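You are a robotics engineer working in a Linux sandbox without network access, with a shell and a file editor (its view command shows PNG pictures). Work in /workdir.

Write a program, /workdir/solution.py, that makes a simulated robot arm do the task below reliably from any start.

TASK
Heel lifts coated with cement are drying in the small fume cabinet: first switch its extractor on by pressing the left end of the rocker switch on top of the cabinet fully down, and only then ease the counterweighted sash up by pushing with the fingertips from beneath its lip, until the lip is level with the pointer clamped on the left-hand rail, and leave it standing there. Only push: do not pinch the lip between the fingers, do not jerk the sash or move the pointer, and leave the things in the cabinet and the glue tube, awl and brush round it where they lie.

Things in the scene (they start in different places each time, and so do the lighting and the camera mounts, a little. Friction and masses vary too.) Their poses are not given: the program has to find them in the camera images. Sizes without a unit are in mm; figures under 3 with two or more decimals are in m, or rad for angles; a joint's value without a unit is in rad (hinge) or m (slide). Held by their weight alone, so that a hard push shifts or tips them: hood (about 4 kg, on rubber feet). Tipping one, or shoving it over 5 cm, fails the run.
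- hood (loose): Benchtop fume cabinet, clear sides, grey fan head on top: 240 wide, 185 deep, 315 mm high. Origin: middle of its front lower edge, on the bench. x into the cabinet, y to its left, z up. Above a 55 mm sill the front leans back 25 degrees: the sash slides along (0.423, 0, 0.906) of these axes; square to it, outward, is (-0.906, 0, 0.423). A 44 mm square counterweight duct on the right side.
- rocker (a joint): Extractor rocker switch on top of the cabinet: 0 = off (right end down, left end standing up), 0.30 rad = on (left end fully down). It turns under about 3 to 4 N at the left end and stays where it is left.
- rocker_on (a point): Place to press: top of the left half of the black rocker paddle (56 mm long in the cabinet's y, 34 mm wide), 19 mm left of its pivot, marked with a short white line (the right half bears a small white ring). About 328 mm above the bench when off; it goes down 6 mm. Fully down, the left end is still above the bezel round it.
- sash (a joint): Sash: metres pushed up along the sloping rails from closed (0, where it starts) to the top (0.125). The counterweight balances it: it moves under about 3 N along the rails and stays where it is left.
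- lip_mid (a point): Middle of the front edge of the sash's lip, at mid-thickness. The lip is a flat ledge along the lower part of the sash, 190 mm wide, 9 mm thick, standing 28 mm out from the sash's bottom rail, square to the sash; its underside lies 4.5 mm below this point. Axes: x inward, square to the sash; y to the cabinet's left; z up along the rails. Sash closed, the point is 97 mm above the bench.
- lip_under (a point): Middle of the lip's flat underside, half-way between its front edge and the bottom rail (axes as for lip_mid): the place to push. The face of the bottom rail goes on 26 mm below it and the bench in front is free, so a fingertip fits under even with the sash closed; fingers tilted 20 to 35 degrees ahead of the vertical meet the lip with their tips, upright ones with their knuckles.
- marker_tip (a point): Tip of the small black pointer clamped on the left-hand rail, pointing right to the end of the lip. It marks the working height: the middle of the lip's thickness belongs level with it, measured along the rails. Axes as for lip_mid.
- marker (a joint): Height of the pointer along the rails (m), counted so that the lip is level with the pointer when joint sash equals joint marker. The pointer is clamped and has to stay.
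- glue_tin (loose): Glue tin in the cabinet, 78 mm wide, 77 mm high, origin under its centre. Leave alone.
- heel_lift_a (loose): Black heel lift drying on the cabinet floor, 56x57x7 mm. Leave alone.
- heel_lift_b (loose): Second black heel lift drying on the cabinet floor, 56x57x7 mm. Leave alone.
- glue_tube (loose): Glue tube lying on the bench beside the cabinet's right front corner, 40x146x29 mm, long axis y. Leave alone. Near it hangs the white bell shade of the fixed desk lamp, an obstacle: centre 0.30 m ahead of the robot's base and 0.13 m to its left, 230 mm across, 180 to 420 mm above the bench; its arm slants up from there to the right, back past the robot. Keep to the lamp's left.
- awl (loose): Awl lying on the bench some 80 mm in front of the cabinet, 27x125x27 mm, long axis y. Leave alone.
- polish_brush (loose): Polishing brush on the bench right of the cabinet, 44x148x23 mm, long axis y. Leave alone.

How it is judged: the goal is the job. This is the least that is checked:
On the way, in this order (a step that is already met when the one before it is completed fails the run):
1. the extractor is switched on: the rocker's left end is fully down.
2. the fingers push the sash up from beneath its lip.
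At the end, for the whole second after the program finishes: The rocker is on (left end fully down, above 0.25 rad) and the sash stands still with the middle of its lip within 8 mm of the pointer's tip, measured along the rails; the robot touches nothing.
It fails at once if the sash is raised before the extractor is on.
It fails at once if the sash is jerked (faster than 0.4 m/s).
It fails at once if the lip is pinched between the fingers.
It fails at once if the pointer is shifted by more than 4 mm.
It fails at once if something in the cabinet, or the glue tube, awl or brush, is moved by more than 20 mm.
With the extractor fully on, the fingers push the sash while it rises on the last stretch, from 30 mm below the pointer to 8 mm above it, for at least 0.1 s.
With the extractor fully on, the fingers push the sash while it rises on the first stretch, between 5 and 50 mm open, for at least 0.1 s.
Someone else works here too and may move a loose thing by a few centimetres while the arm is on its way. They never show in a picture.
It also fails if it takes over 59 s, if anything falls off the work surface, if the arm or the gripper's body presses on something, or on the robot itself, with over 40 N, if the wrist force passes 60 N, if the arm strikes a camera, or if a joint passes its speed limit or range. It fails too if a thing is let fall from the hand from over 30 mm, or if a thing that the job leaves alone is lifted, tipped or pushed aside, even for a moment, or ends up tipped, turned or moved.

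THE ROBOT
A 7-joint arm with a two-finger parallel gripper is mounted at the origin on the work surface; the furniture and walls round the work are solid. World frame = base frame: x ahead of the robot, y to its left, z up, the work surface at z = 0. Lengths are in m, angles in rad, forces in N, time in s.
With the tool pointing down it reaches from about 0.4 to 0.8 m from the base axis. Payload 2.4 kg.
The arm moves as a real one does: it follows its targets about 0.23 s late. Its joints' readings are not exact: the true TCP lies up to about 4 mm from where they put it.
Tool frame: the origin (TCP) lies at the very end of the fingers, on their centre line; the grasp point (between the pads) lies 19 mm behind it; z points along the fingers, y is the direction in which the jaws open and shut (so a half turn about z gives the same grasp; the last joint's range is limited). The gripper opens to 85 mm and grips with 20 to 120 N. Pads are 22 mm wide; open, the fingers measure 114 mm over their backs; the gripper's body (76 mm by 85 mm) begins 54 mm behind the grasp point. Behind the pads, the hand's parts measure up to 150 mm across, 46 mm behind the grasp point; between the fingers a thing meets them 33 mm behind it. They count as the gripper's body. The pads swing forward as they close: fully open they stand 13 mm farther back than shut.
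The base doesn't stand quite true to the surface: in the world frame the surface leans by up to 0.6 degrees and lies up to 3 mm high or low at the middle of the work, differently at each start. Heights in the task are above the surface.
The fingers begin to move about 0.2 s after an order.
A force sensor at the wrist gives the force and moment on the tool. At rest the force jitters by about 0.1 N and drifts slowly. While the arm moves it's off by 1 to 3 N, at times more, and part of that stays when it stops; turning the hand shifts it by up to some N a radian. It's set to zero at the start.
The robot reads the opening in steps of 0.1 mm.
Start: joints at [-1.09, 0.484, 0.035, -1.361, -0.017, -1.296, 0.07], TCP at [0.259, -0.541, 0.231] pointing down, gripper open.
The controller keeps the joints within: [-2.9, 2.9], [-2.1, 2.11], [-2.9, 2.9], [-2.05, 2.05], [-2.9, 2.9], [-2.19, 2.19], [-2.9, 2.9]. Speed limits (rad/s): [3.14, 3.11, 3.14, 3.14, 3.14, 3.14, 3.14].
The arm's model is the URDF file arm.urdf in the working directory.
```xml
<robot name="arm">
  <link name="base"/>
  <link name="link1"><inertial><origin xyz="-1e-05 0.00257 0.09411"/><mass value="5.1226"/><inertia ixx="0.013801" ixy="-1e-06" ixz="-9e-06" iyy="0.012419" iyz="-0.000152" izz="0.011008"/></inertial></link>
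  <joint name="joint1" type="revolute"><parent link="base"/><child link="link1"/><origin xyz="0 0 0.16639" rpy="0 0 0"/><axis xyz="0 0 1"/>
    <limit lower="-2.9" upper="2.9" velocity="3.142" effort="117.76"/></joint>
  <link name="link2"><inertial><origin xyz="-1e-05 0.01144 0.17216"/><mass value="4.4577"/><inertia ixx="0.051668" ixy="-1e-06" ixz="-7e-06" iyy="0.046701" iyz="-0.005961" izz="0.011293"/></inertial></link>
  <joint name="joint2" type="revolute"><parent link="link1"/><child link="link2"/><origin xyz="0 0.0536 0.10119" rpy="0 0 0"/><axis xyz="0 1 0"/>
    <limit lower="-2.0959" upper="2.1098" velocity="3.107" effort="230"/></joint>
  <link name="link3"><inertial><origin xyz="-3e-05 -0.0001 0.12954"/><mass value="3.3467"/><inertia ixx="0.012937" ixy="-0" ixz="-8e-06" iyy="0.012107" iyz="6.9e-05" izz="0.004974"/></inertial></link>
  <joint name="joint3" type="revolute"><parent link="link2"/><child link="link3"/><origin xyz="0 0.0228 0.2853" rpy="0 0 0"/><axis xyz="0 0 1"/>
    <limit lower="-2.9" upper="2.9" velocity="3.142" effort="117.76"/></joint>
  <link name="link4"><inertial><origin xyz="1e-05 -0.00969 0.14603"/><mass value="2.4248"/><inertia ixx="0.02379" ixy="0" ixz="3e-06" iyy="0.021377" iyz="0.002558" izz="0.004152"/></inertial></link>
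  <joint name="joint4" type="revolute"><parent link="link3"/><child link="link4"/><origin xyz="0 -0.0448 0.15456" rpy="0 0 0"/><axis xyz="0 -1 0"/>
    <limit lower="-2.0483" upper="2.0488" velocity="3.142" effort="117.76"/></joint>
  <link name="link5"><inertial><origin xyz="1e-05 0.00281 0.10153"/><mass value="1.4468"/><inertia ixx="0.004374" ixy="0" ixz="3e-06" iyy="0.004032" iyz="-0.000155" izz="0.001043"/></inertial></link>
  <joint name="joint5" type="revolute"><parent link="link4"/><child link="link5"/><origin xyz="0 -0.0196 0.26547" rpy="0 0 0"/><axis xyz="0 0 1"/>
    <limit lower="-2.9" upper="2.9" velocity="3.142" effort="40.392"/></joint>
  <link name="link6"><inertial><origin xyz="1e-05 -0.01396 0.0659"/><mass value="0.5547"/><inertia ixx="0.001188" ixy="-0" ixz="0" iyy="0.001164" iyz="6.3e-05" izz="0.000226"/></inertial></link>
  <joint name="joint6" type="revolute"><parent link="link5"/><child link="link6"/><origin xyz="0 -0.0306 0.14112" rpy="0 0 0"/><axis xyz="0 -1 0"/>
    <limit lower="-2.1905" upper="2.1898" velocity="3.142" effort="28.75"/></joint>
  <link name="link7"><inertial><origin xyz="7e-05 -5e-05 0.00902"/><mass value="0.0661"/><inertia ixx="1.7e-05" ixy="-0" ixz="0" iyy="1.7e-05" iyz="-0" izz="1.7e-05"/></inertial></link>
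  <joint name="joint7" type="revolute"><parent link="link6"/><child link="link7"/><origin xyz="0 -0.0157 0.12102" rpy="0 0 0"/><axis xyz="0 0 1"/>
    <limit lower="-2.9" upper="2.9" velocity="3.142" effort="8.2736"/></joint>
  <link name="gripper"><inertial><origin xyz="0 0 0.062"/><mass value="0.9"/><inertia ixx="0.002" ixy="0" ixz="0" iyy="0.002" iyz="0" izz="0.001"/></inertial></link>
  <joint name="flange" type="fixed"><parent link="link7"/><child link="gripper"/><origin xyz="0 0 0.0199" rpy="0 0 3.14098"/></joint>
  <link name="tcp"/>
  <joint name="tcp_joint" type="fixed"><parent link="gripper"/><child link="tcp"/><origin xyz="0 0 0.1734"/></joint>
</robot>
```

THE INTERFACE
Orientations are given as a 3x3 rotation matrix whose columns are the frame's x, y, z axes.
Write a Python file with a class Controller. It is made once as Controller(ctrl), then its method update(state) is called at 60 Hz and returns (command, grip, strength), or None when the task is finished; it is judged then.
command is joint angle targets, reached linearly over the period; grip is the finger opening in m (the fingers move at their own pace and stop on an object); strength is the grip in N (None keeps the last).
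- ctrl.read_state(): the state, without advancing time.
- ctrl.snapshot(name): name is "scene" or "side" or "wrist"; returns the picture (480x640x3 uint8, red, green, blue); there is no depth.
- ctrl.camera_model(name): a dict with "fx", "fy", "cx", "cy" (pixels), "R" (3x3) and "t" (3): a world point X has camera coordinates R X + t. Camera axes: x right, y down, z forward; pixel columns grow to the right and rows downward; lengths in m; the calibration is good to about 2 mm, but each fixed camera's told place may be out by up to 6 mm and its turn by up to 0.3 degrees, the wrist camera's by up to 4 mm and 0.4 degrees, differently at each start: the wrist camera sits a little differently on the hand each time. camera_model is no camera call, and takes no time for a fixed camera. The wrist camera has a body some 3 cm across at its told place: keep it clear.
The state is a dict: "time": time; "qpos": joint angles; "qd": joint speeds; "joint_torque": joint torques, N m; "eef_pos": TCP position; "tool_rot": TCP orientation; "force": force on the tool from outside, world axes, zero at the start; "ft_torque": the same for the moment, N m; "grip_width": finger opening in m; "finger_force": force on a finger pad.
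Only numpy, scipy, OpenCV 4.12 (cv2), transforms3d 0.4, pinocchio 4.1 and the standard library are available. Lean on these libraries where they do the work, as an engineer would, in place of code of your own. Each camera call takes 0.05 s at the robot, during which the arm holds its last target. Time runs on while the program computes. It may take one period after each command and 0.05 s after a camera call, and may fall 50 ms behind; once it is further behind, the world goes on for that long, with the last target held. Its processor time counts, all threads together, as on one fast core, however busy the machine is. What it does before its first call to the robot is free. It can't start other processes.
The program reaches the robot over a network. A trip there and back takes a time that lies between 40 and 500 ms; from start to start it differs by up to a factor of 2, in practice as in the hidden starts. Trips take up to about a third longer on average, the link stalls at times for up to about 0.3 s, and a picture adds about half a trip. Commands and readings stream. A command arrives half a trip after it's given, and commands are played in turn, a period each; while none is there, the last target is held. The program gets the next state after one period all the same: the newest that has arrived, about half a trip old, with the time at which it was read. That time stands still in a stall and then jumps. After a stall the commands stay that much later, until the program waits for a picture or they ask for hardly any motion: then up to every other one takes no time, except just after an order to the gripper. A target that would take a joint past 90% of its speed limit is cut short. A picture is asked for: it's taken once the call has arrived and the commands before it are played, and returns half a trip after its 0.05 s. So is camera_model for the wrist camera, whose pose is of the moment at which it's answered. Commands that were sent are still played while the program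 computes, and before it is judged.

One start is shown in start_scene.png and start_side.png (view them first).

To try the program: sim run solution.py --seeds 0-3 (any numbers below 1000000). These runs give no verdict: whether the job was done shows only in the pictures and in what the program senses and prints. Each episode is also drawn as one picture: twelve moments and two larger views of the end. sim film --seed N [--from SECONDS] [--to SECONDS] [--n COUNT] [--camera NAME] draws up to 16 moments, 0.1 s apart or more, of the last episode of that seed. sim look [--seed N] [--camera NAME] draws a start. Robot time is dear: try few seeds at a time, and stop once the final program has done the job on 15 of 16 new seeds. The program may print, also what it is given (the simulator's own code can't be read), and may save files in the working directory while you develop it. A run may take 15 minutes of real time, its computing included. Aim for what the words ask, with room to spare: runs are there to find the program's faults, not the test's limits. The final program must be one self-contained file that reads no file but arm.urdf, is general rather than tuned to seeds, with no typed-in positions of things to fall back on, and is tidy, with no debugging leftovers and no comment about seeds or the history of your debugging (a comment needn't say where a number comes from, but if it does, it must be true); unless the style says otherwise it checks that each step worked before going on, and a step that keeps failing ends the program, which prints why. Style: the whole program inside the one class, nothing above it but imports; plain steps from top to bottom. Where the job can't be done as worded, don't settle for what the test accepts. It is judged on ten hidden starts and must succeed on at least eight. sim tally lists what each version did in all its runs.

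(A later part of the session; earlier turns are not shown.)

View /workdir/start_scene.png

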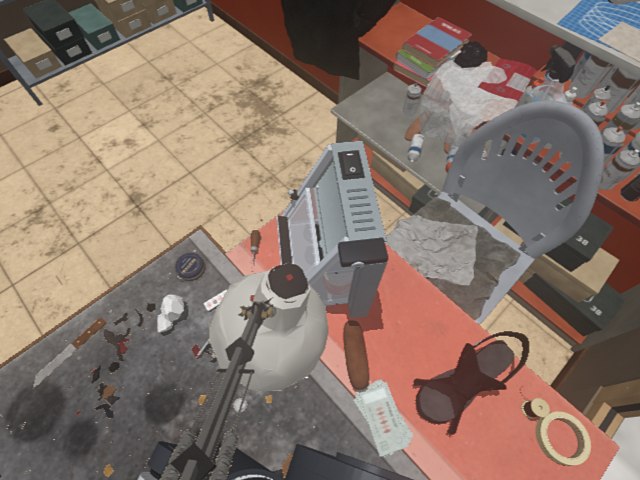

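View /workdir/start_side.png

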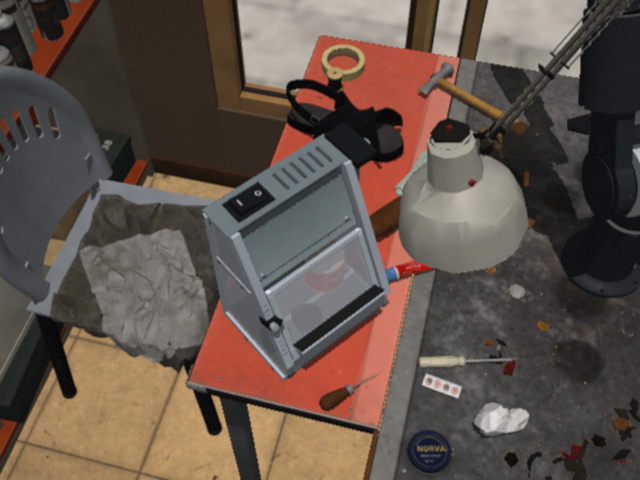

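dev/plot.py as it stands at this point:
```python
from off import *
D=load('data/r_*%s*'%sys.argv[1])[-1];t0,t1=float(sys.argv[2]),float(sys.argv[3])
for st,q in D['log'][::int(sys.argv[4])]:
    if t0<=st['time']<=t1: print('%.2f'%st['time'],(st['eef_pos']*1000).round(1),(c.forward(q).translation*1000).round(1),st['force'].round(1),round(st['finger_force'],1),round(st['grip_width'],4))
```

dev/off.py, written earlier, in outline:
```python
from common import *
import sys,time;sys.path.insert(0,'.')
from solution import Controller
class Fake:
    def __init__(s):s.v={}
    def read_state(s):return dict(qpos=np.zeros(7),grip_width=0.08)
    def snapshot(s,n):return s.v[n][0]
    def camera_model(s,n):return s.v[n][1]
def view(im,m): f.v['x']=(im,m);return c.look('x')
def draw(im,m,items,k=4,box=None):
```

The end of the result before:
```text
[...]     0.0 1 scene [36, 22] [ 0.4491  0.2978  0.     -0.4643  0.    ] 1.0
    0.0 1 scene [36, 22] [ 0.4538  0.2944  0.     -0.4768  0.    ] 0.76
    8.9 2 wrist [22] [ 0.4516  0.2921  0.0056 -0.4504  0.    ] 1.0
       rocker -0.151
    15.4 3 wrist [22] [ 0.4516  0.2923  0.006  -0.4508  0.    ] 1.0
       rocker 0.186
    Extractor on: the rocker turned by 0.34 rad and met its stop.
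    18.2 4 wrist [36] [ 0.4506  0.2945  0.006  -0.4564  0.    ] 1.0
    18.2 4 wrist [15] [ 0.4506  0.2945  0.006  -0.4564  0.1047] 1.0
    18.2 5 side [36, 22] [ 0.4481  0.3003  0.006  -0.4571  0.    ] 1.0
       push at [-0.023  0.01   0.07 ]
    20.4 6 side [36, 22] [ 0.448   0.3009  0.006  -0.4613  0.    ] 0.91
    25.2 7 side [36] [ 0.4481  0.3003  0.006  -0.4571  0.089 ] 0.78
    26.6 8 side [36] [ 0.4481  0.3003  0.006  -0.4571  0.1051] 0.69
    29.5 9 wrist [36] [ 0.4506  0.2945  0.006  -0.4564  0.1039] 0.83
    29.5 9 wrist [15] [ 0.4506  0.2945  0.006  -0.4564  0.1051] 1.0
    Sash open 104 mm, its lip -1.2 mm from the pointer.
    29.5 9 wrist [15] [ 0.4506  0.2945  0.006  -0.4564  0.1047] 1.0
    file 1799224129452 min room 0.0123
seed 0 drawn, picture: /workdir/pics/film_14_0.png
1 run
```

```bash
cd /workdir; python dev/plot.py '' 20 28 9;python - <<'E'
import sys;sys.path.insert(0,'dev')
from off import *
D=load('data/r_*')[-1]
sheet([s[1][:,:,::-1] for s in D['shots'][4:]],3)
E
```

View /workdir/pics/a.png

```text
20.07 [433.4 323.6 190.6] [415.8 325.1 137.7] [  2.2 -11.2  -0.1] 0.0 0.0
20.21 [426.  324.4 168.6] [411.5 325.6 124.9] [  0.6 -11.2   2.3] 0.0 0.0
20.36 [419.2 325.  148.5] [409.6 325.8 119.1] [  0.5 -11.6   1. ] 0.0 0.0
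20.82 [410.  325.9 120.3] [410.  325.6 117.7] [  1.1 -11.2   2. ] 0.0 0.0
20.98 [409.8 325.8 119.3] [411.6 324.8 113.1] [  1.6 -11.2   1.7] 0.0 0.0
21.13 [410.  325.7 118. ] [414.1 323.6 106.2] [  1.5 -10.7   2.1] 0.0 0.0
21.27 [410.8 325.5 114.8] [417.1 322.1  98.1] [  1.6 -10.6   2.3] 0.0 0.0
21.43 [412.6 324.8 108.7] [420.1 320.6  89.7] [  1.3 -10.6   2.1] 0.0 0.0
21.58 [415.5 323.2 101.4] [422.9 319.3  82.1] [  1.  -10.6   1.6] 0.0 0.0
21.73 [418.5 321.5  93.7] [425.  318.2  76.2] [  1.6 -10.7   2. ] 0.0 0.0
21.88 [421.3 320.1  86.4] [426.2 317.6  72.9] [  1.5 -11.5   2.2] 0.0 0.0
22.02 [423.7 318.8  79.8] [427.  317.3  72.8] [  1.2 -10.8   1.9] 0.0 0.0
22.15 [425.1 318.1  75.9] [430.1 315.7  74.2] [  1.5 -10.9   1.3] 0.0 0.0
22.15 [425.1 318.1  75.9] [433.5 314.   75.7] [  1.5 -10.9   1.3] 0.0 0.0
22.48 [427.  317.   73.2] [434.7 313.5  76.3] [  1.3 -11.    2. ] 0.0 0.0
22.62 [427.8 316.1  73.2] [435.3 313.2  77.7] [  0.8 -11.3   1.9] 0.0 0.0
22.78 [431.3 314.3  73.9] [436.6 312.5  80.9] [  1.4 -11.2   1.3] 0.0 0.0
22.93 [433.3 313.9  75.1] [438.6 311.5  85.6] [ -2.1 -10.8   1.1] 1.7 -0.0
23.08 [434.  313.6  76.6] [441.1 310.3  91.5] [ -3.5 -11.2   0.6] 2.1 -0.0
23.23 [435.2 313.1  79.2] [444.  308.9  98.5] [ -4.3 -11.    0.8] 2.4 -0.0
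23.38 [436.7 312.3  82.8] [447.2 307.3 106.1] [ -3.9 -11.1   0.5] 2.5 -0.0
23.53 [439.  311.2  88.2] [450.6 305.7 114.2] [ -3.8 -10.6  -0.2] 2.5 -0.0
23.68 [441.7 309.9  94.4] [454.  304.  122.4] [ -5.6 -11.3   0.5] 2.4 -0.0
23.81 [444.2 308.7 100.3] [457.4 302.3 130.4] [ -3. -11.   0.] 2.4 -0.0
23.98 [448.  306.8 109.3] [460.5 300.8 137.9] [ -3.4 -11.6   0.5] 2.4 -0.0
24.06 [449.7 306.  113.3] [463.3 299.4 144.5] [ -4.  -10.9  -0.6] 2.4 -0.0
24.06 [449.7 306.  113.3] [465.5 298.4 149.7] [ -4.  -10.9  -0.6] 2.4 -0.0
24.43 [458.  302.  132.7] [467.  297.6 153.3] [ -3.7 -11.8   1.3] 2.3 -0.0
24.58 [460.7 300.7 138.9] [467.6 297.3 154.8] [ -3.4 -10.8   1. ] 2.3 -0.0
24.72 [462.9 299.6 144.1] [467.6 297.3 154.8] [ -4.7 -11.4   0.3] 2.3 -0.0
24.88 [465.2 298.5 149.3] [467.6 297.3 154.8] [ -3.8 -10.8   0.7] 2.3 -0.0
25.02 [466.6 297.8 152.6] [467.6 297.3 154.8] [ -3.3 -11.4   0.3] 2.3 -0.0
25.18 [467.2 297.5 154.1] [467.6 297.3 154.8] [ -3.6 -11.2   0.7] 2.3 -0.0
25.58 [467.5 297.4 154.7] [468.  297.1 155.8] [ -3.4 -10.9   0.5] 2.3 -0.0
25.73 [467.5 297.4 154.7] [469.3 296.5 159. ] [ -3.7 -10.9   0.8] 2.3 -0.0
25.88 [467.7 297.2 155.3] [471.  295.6 162.9] [ -3.6 -10.8   0.6] 2.3 -0.0
26.03 [468.8 296.7 157.7] [472.6 294.9 166.6] [ -3.5 -11.1   0.9] 2.3 -0.0
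26.18 [470.3 296.  161.2] [473.5 294.4 168.8] [ -3.8 -11.1   0.2] 2.3 -0.0
26.32 [471.7 295.3 164.6] [473.5 294.4 169. ] [ -3.7 -11.    0.5] 2.3 -0.0
26.48 [472.9 294.8 167.3] [473.5 294.4 169. ] [ -3.6 -11.2   0.8] 2.3 -0.0
26.63 [473.4 294.5 168.5] [473.5 294.4 169. ] [ -3.6 -10.7   0.5] 2.3 -0.0
26.92 [473.5 294.4 168.9] [470.4 296.  167.6] [ -3.2 -10.9   0.5] 2.2 -0.0
27.18 [473.6 294.4 169. ] [466.1 298.  165.6] [ -3.1 -10.9   0.5] 2.1 -0.0
27.33 [473.6 294.4 169. ] [464.7 298.7 166.5] [ -3.1 -10.8   0.4] 2.1 -0.0
27.49 [473.3 294.6 169. ] [461.1 300.5 176.6] [  0.4 -11.5   1.5] 0.5 -0.0
27.64 [470.  296.4 167.9] [455.8 303.1 191.1] [  1.  -10.8   2.2] 0.0 0.0
27.78 [467.1 297.9 166.8] [451.4 305.2 203.2] [  1.4 -10.5   1.9] 0.0 0.0
27.93 [463.2 298.4 170.8] [450.2 306.  207.5] [  0.8 -12.2   1. ] 0.0 0.0
```

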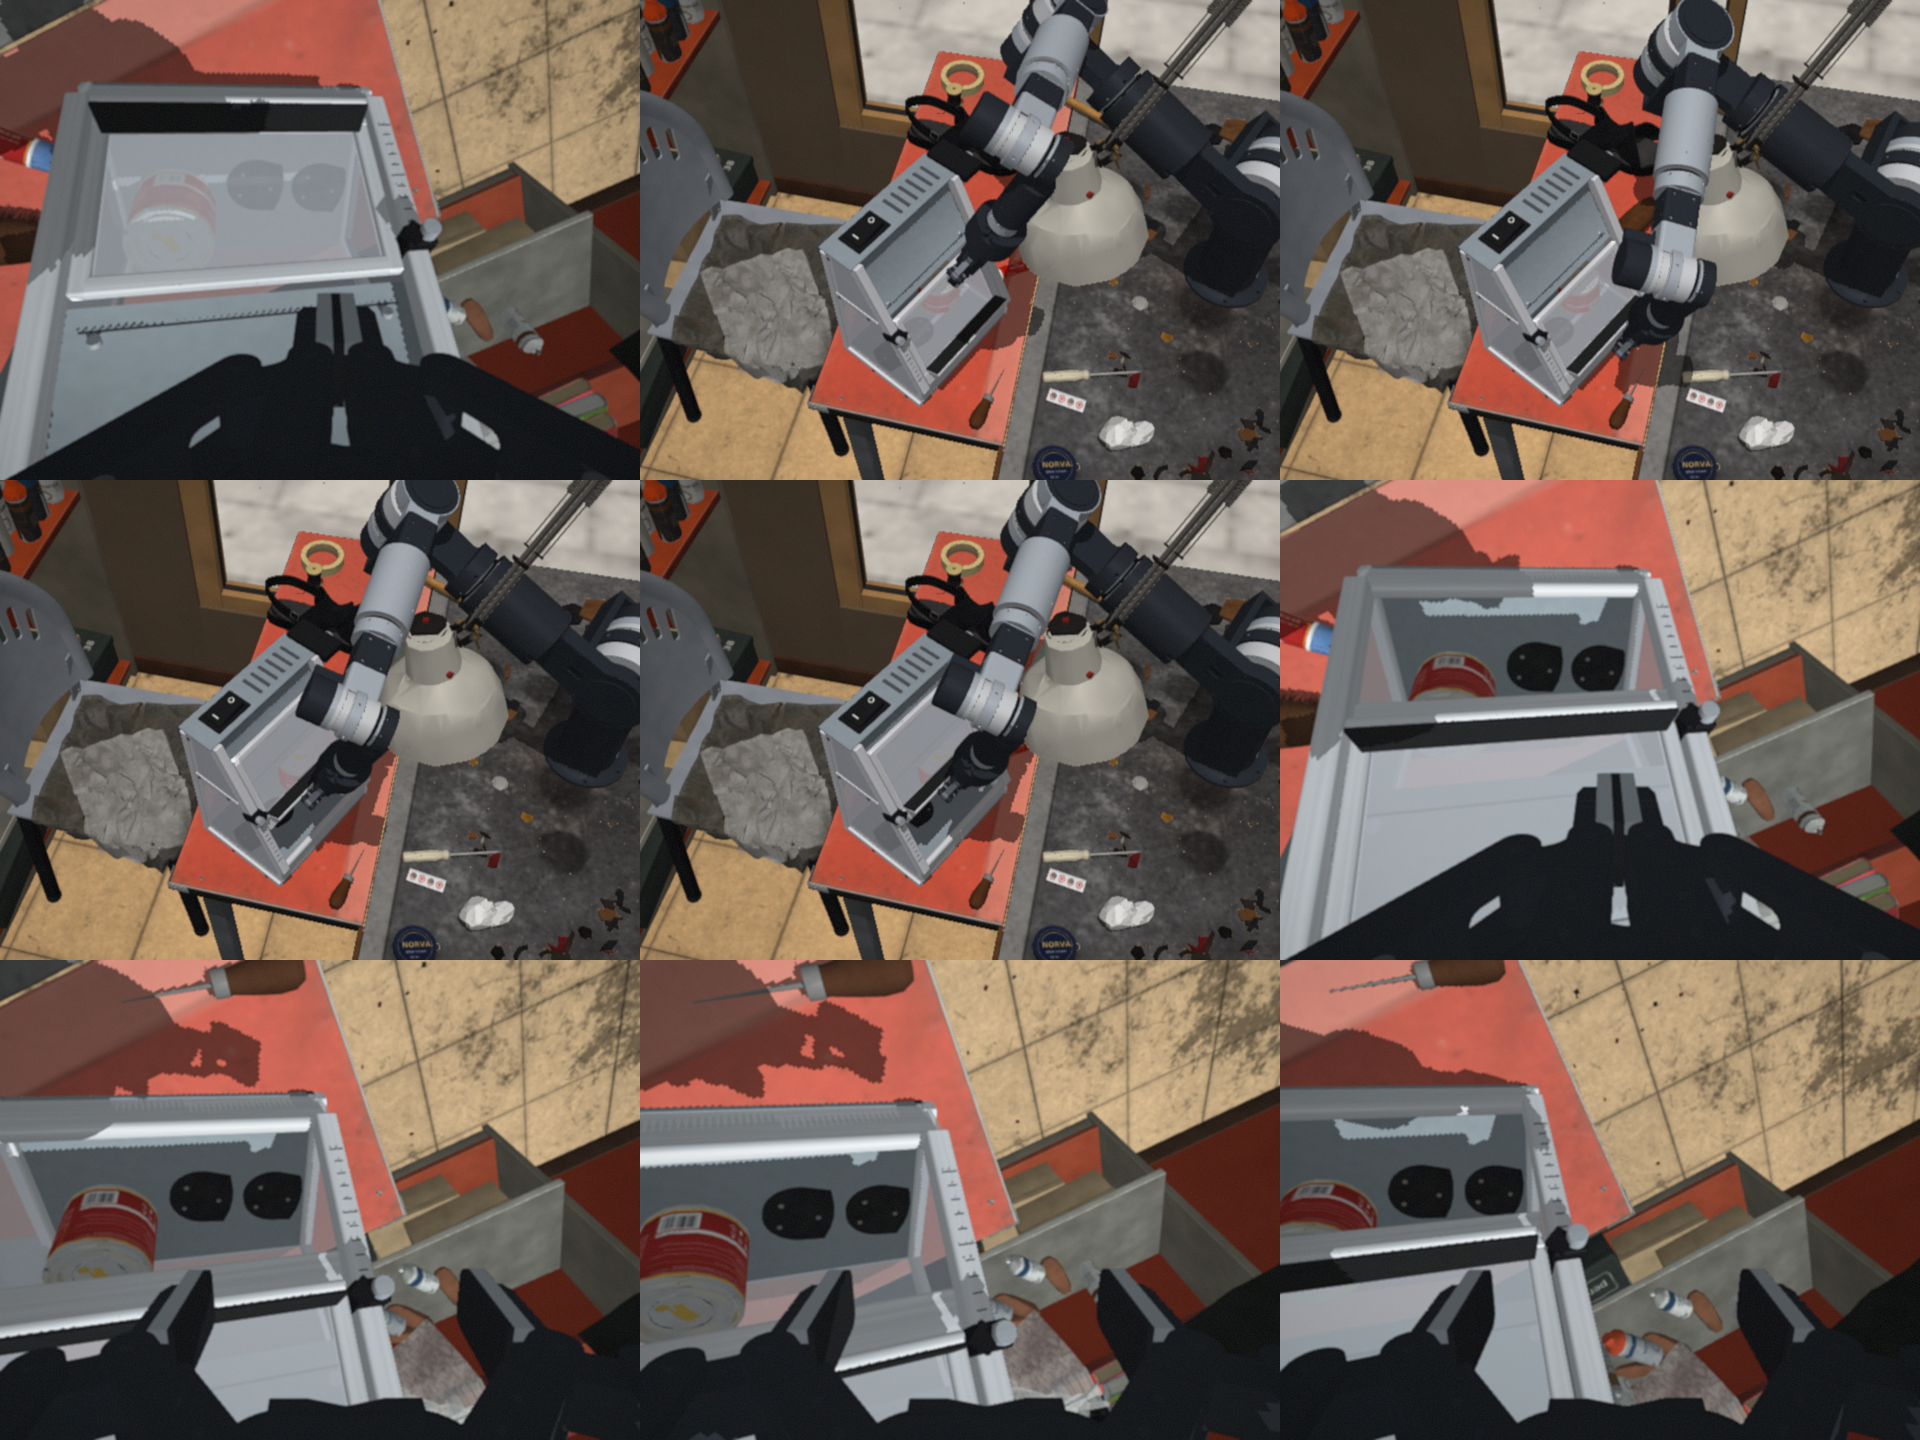

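```bash
cd /workdir; cat > dev/t19.py <<'E'
from off import *
D=load('data/r_*')[-1];ims=[];ims2=[]
S=D['shots'];pose=S[9][4]
for i in (9,12,10,11):
    n,im,m,st,_=S[i]
    X=c.to_world(np.r_[pose[:4],.1047],(c.LIP_MID+[0,.103,0]+.012*c.INTO_SASH)[None],True)[0];u=c.project(m,X).round();h=40;print(i,u,np.degrees(np.arcsin(((-m['R'].T@m['t']-X)/np.linalg.norm(-m['R'].T@m['t']-X))@(c.to_world(np.r_[0,0,0,pose[3],0],c.UP_RAILS[None])[0]))))
    o=cv2.resize((255*(cv2.getRectSubPix(im,(81,81),tuple(u))[:,:,::-1]/255.)**.5).astype(np.uint8),None,fx=10,fy=10,interpolation=cv2.INTER_CUBIC)
    for part,s in ((c.pointer,.1047),(c.lip,.1045)):
        for p in c.project(m,c.to_world(np.r_[pose[:4],s],part[0],True)): cv2.circle(o,tuple(((p-u+40.5)*10).astype(int).tolist()),3,(0,0,255),-1)
    ims.append(o)
sheet(ims,2)
E
python dev/t19.py
```

View /workdir/pics/a.png

```text
9 [404. 232.] 25.73738949117262
12 [270. 277.] 27.288674840512858
10 [355. 330.] 11.725810643843573
11 [335. 378.] 2.455216465713368
```

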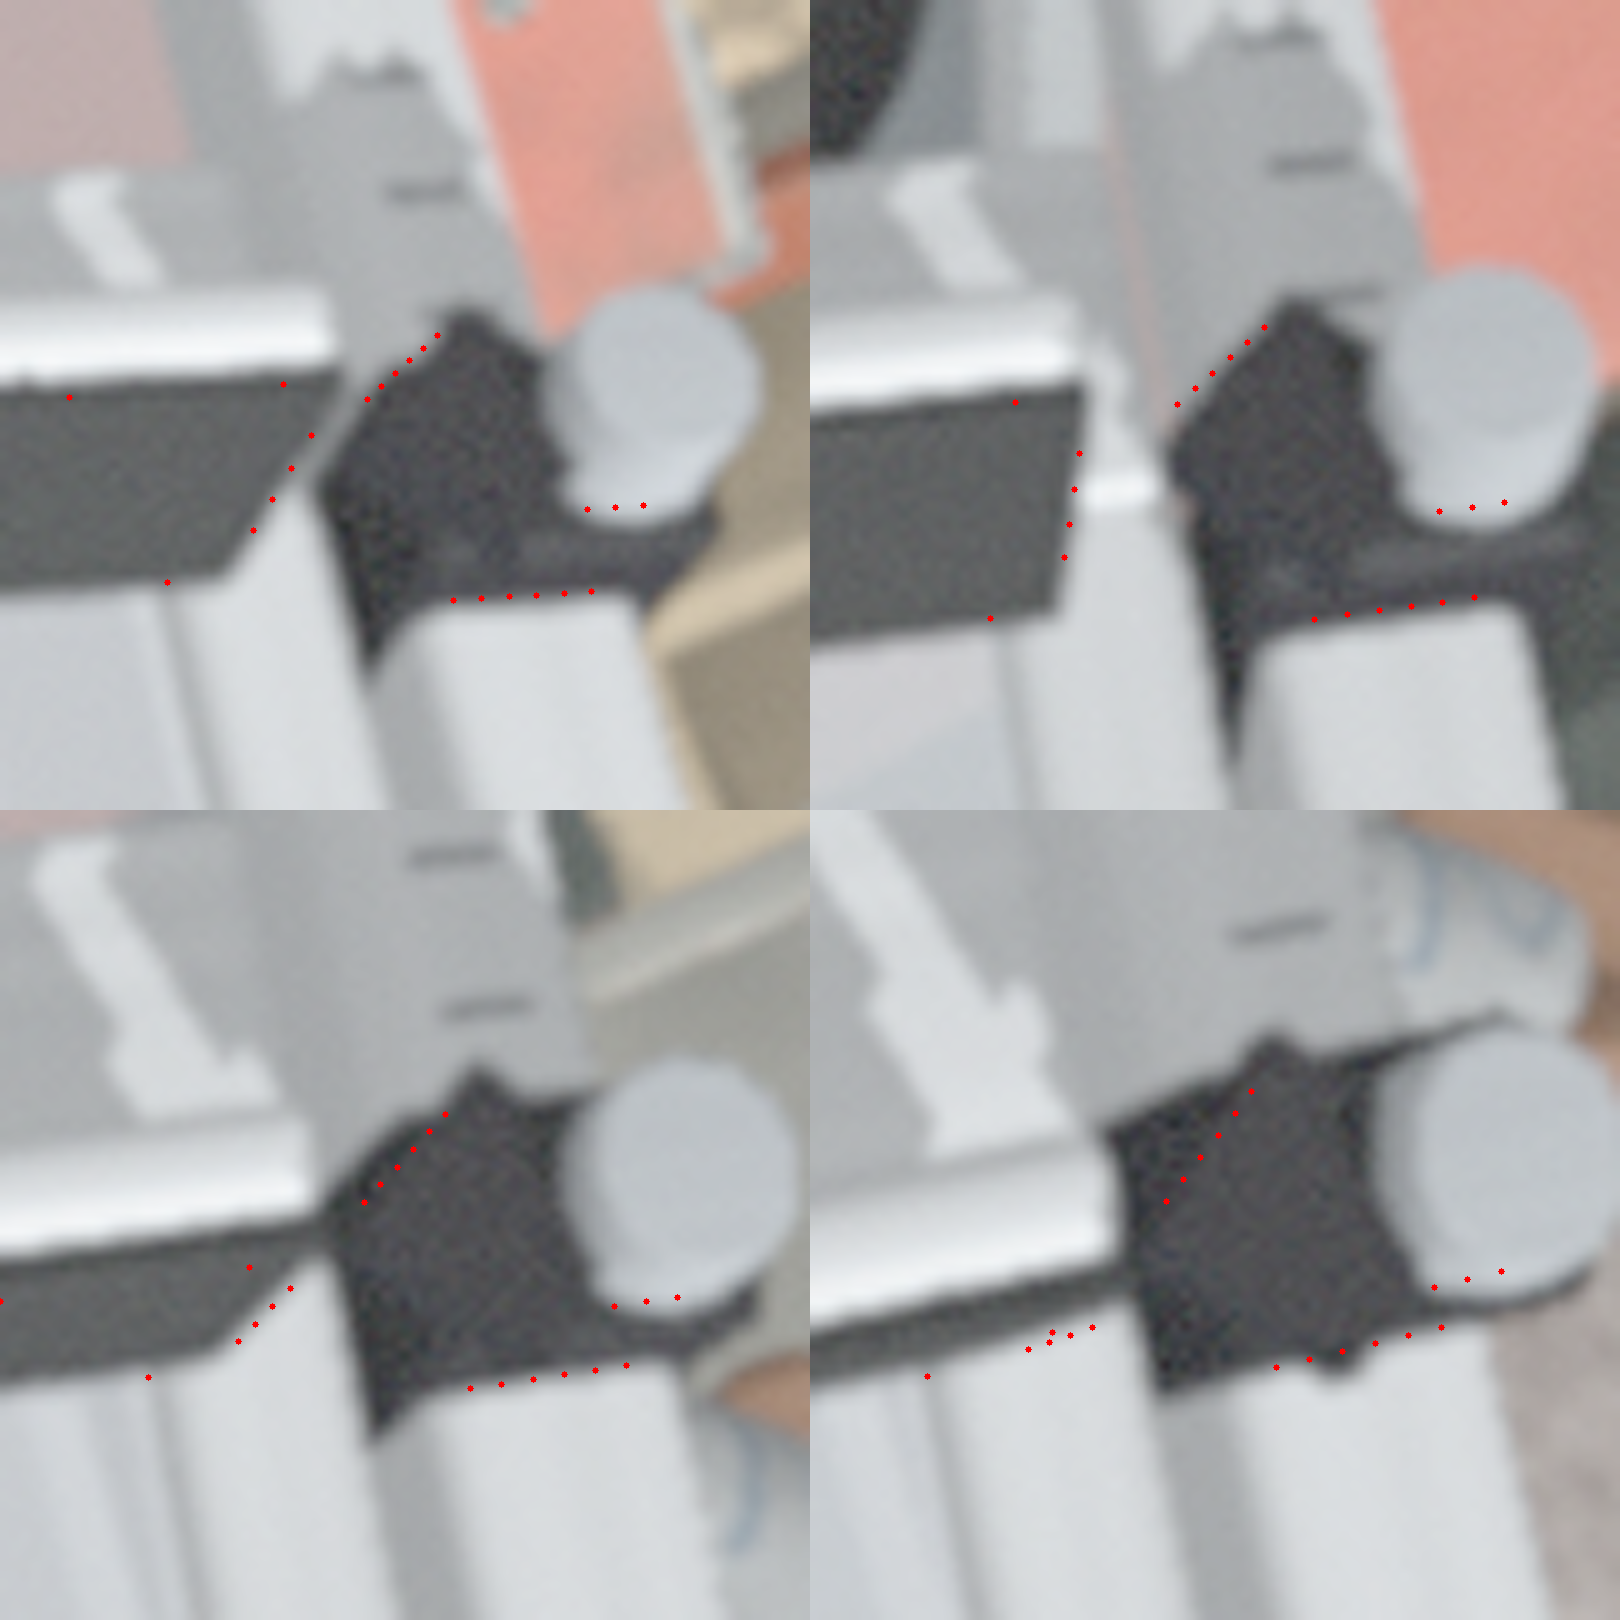

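```bash
cd /workdir; cat solution.py dev/wrap.py > dev/run.py; sim run dev/run.py --seeds 1-4
```

```text
seed 1: ran (29.27 s, 1.47 s of it while the program computed)
  peaks (forces smoothed over 0.04 s; joint_speed as a share of its limit): {'wrist_N': 13.0, 'joint_speed': 0.56}
  printed:
    0.0 1 scene [36, 22] [ 0.4704  0.3108  0.     -0.3782  0.    ] 1.0
    0.0 1 scene [36, 22] [ 0.4731  0.3112  0.     -0.3871  0.    ] 0.9
    8.8 2 wrist [22] [ 0.4694  0.3118 -0.0006 -0.372   0.    ] 1.0
       rocker -0.135
    15.1 3 wrist [22] [ 4.693e-01  3.123e-01 -2.000e-04 -3.741e-01  0.000e+00] 1.0
       rocker 0.141
    Extractor on: the rocker turned by 0.28 rad and met its stop.
    17.8 4 wrist [36] [ 0.4665  0.313   0.0019 -0.3772  0.    ] 1.0
    17.8 4 wrist [15] [ 0.4665  0.313   0.0019 -0.3772  0.0548] 1.0
    17.8 5 side [36, 22] [ 0.47    0.3122  0.0019 -0.379   0.    ] 1.0
       push at [-0.023  0.005  0.07 ]
    19.8 6 side [36, 22] [ 0.4701  0.3117  0.0019 -0.3765  0.    ] 0.97
    23.2 7 side [36] [ 0.47    0.3122  0.0019 -0.379   0.0386] 0.86
    24.6 8 side [36] [ 0.47    0.3122  0.0019 -0.379   0.0547] 0.83
    27.5 9 wrist [36] [ 0.4665  0.313   0.0019 -0.3772  0.0549] 0.92
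    27.5 9 wrist [15] [ 0.4665  0.313   0.0019 -0.3772  0.0554] 1.0
    Sash open 55 mm, its lip -0.5 mm from the pointer.
    file 1799224195513 min room 0.0122
seed 2: ran (34.09 s, 1.51 s of it while the program computed)
  peaks (forces smoothed over 0.04 s; joint_speed as a share of its limit): {'wrist_N': 14.03, 'joint_speed': 0.56}
  printed:
    0.0 1 scene [36, 22] [ 0.4919  0.3064  0.     -0.4771  0.    ] 1.0
    0.0 1 scene [36, 22] [ 0.4814  0.3005  0.     -0.4717  0.    ] 0.88
    9.2 2 wrist [22] [ 0.4837  0.2993  0.0013 -0.4655  0.    ] 1.0
       rocker -0.142
    15.9 3 wrist [22] [ 0.4836  0.299   0.0015 -0.4638  0.    ] 1.0
       rocker 0.161
    Extractor on: the rocker turned by 0.30 rad and met its stop.
    18.7 4 wrist [36] [ 0.4832  0.301   0.0017 -0.4639  0.    ] 1.0
    18.7 4 wrist [15] [ 0.4832  0.301   0.0017 -0.4639  0.0576] 1.0
    18.7 5 side [36, 22] [ 0.4915  0.3078  0.0017 -0.4784  0.    ] 1.0
       push at [-0.023 -0.     0.07 ]
    21.0 6 side [36, 22] [ 0.4915  0.3071  0.0017 -0.4771  0.    ] 0.88
    26.0 7 side [36] [ 0.4915  0.3078  0.0017 -0.4784  0.042 ] 0.67
    29.0 8 side [36] [ 0.4915  0.3078  0.0017 -0.4784  0.0575] 0.69
    32.2 9 wrist [36] [ 0.4832  0.301   0.0017 -0.4639  0.057 ] 0.97
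    32.2 9 wrist [15] [ 0.4832  0.301   0.0017 -0.4639  0.0583] 1.0
    Sash open 57 mm, its lip -1.3 mm from the pointer.
    file 1799224195518 min room 0.0156
seed 3: ran (30.09 s, 1.58 s of it while the program computed)
  peaks (forces smoothed over 0.04 s; joint_speed as a share of its limit): {'wrist_N': 13.98, 'joint_speed': 0.56}
  printed:
    0.0 1 scene [36, 22] [ 0.4529  0.2948  0.     -0.6019  0.    ] 1.0
    0.0 1 scene [36, 22] [ 0.4468  0.2867  0.     -0.5437  0.    ] 0.64
    9.2 2 wrist [22] [ 0.4457  0.2983  0.0024 -0.5853  0.    ] 1.0
       rocker -0.137
    15.8 3 wrist [22] [ 0.4456  0.2988  0.0029 -0.5861  0.    ] 1.0
       rocker 0.183
    Extractor on: the rocker turned by 0.32 rad and met its stop.
    18.4 4 wrist [36] [ 4.476e-01  3.002e-01  1.000e-04 -5.890e-01  0.000e+00] 0.97
    18.4 4 wrist [15] [ 4.476e-01  3.002e-01  1.000e-04 -5.890e-01  5.670e-02] 1.0
    18.4 5 side [36, 22] [ 4.531e-01  2.948e-01  1.000e-04 -6.024e-01  0.000e+00] 1.0
       push at [-0.023 -0.01   0.07 ]
    20.5 6 side [36, 22] [ 4.526e-01  2.954e-01  1.000e-04 -6.039e-01  0.000e+00] 0.91
    23.9 7 side [36] [ 4.531e-01  2.948e-01  1.000e-04 -6.024e-01  3.800e-02] 0.64
    25.4 8 side [36] [ 4.531e-01  2.948e-01  1.000e-04 -6.024e-01  5.650e-02] 0.67
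    28.3 9 wrist [36] [ 4.476e-01  3.002e-01  1.000e-04 -5.890e-01  5.720e-02] 0.67
    28.3 9 wrist [15] [ 4.476e-01  3.002e-01  1.000e-04 -5.890e-01  5.720e-02] 1.0
    Sash open 57 mm, its lip -0.0 mm from the pointer.
    file 1799224195480 min room 0.0076
seed 4: ran (29.7 s, 1.35 s of it while the program computed)
  peaks (forces smoothed over 0.04 s; joint_speed as a share of its limit): {'wrist_N': 13.32, 'joint_speed': 0.56}
  printed:
    0.0 1 scene [36, 22] [ 0.488   0.2896  0.     -0.6202  0.    ] 1.0
    0.0 1 scene [36, 22] [ 0.4859  0.2908  0.     -0.6253  0.    ] 0.9
    9.2 2 wrist [22] [ 4.854e-01  2.928e-01  5.000e-04 -6.138e-01  0.000e+00] 1.0
       rocker -0.131
    15.4 3 wrist [22] [ 0.4854  0.2929  0.0008 -0.6146  0.    ] 1.0
       rocker 0.176
    Extractor on: the rocker turned by 0.31 rad and met its stop.
    18.0 4 wrist [36] [ 0.4843  0.2941  0.0039 -0.6145  0.    ] 0.92
    18.0 4 wrist [15] [ 0.4843  0.2941  0.0039 -0.6145  0.0662] 0.6
    18.0 5 side [36, 22] [ 0.4873  0.2916  0.0039 -0.6178  0.    ] 1.0
       push at [-0.023 -0.015  0.07 ]
    20.1 6 side [36, 22] [ 0.4873  0.2918  0.0039 -0.6186  0.    ] 0.84
    23.6 7 side [36] [ 0.4873  0.2916  0.0039 -0.6178  0.047 ] 0.58
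    25.1 8 side [36] [ 0.4873  0.2916  0.0039 -0.6178  0.0662] 0.56
    28.0 9 wrist [36] [ 0.4843  0.2941  0.0039 -0.6145  0.0655] 0.89
    28.0 9 wrist [15] [ 0.4843  0.2941  0.0039 -0.6145  0.0668] 0.6
    Sash open 65 mm, its lip -1.3 mm from the pointer.
    file 1799224195537 min room 0.0156
seed 1 drawn, picture: /workdir/pics/film_18_1.png
seed 2 drawn, picture: /workdir/pics/film_18_2.png
seed 3 drawn, picture: /workdir/pics/film_18_3.png
seed 4 drawn, picture: /workdir/pics/film_18_4.png
4 run
```

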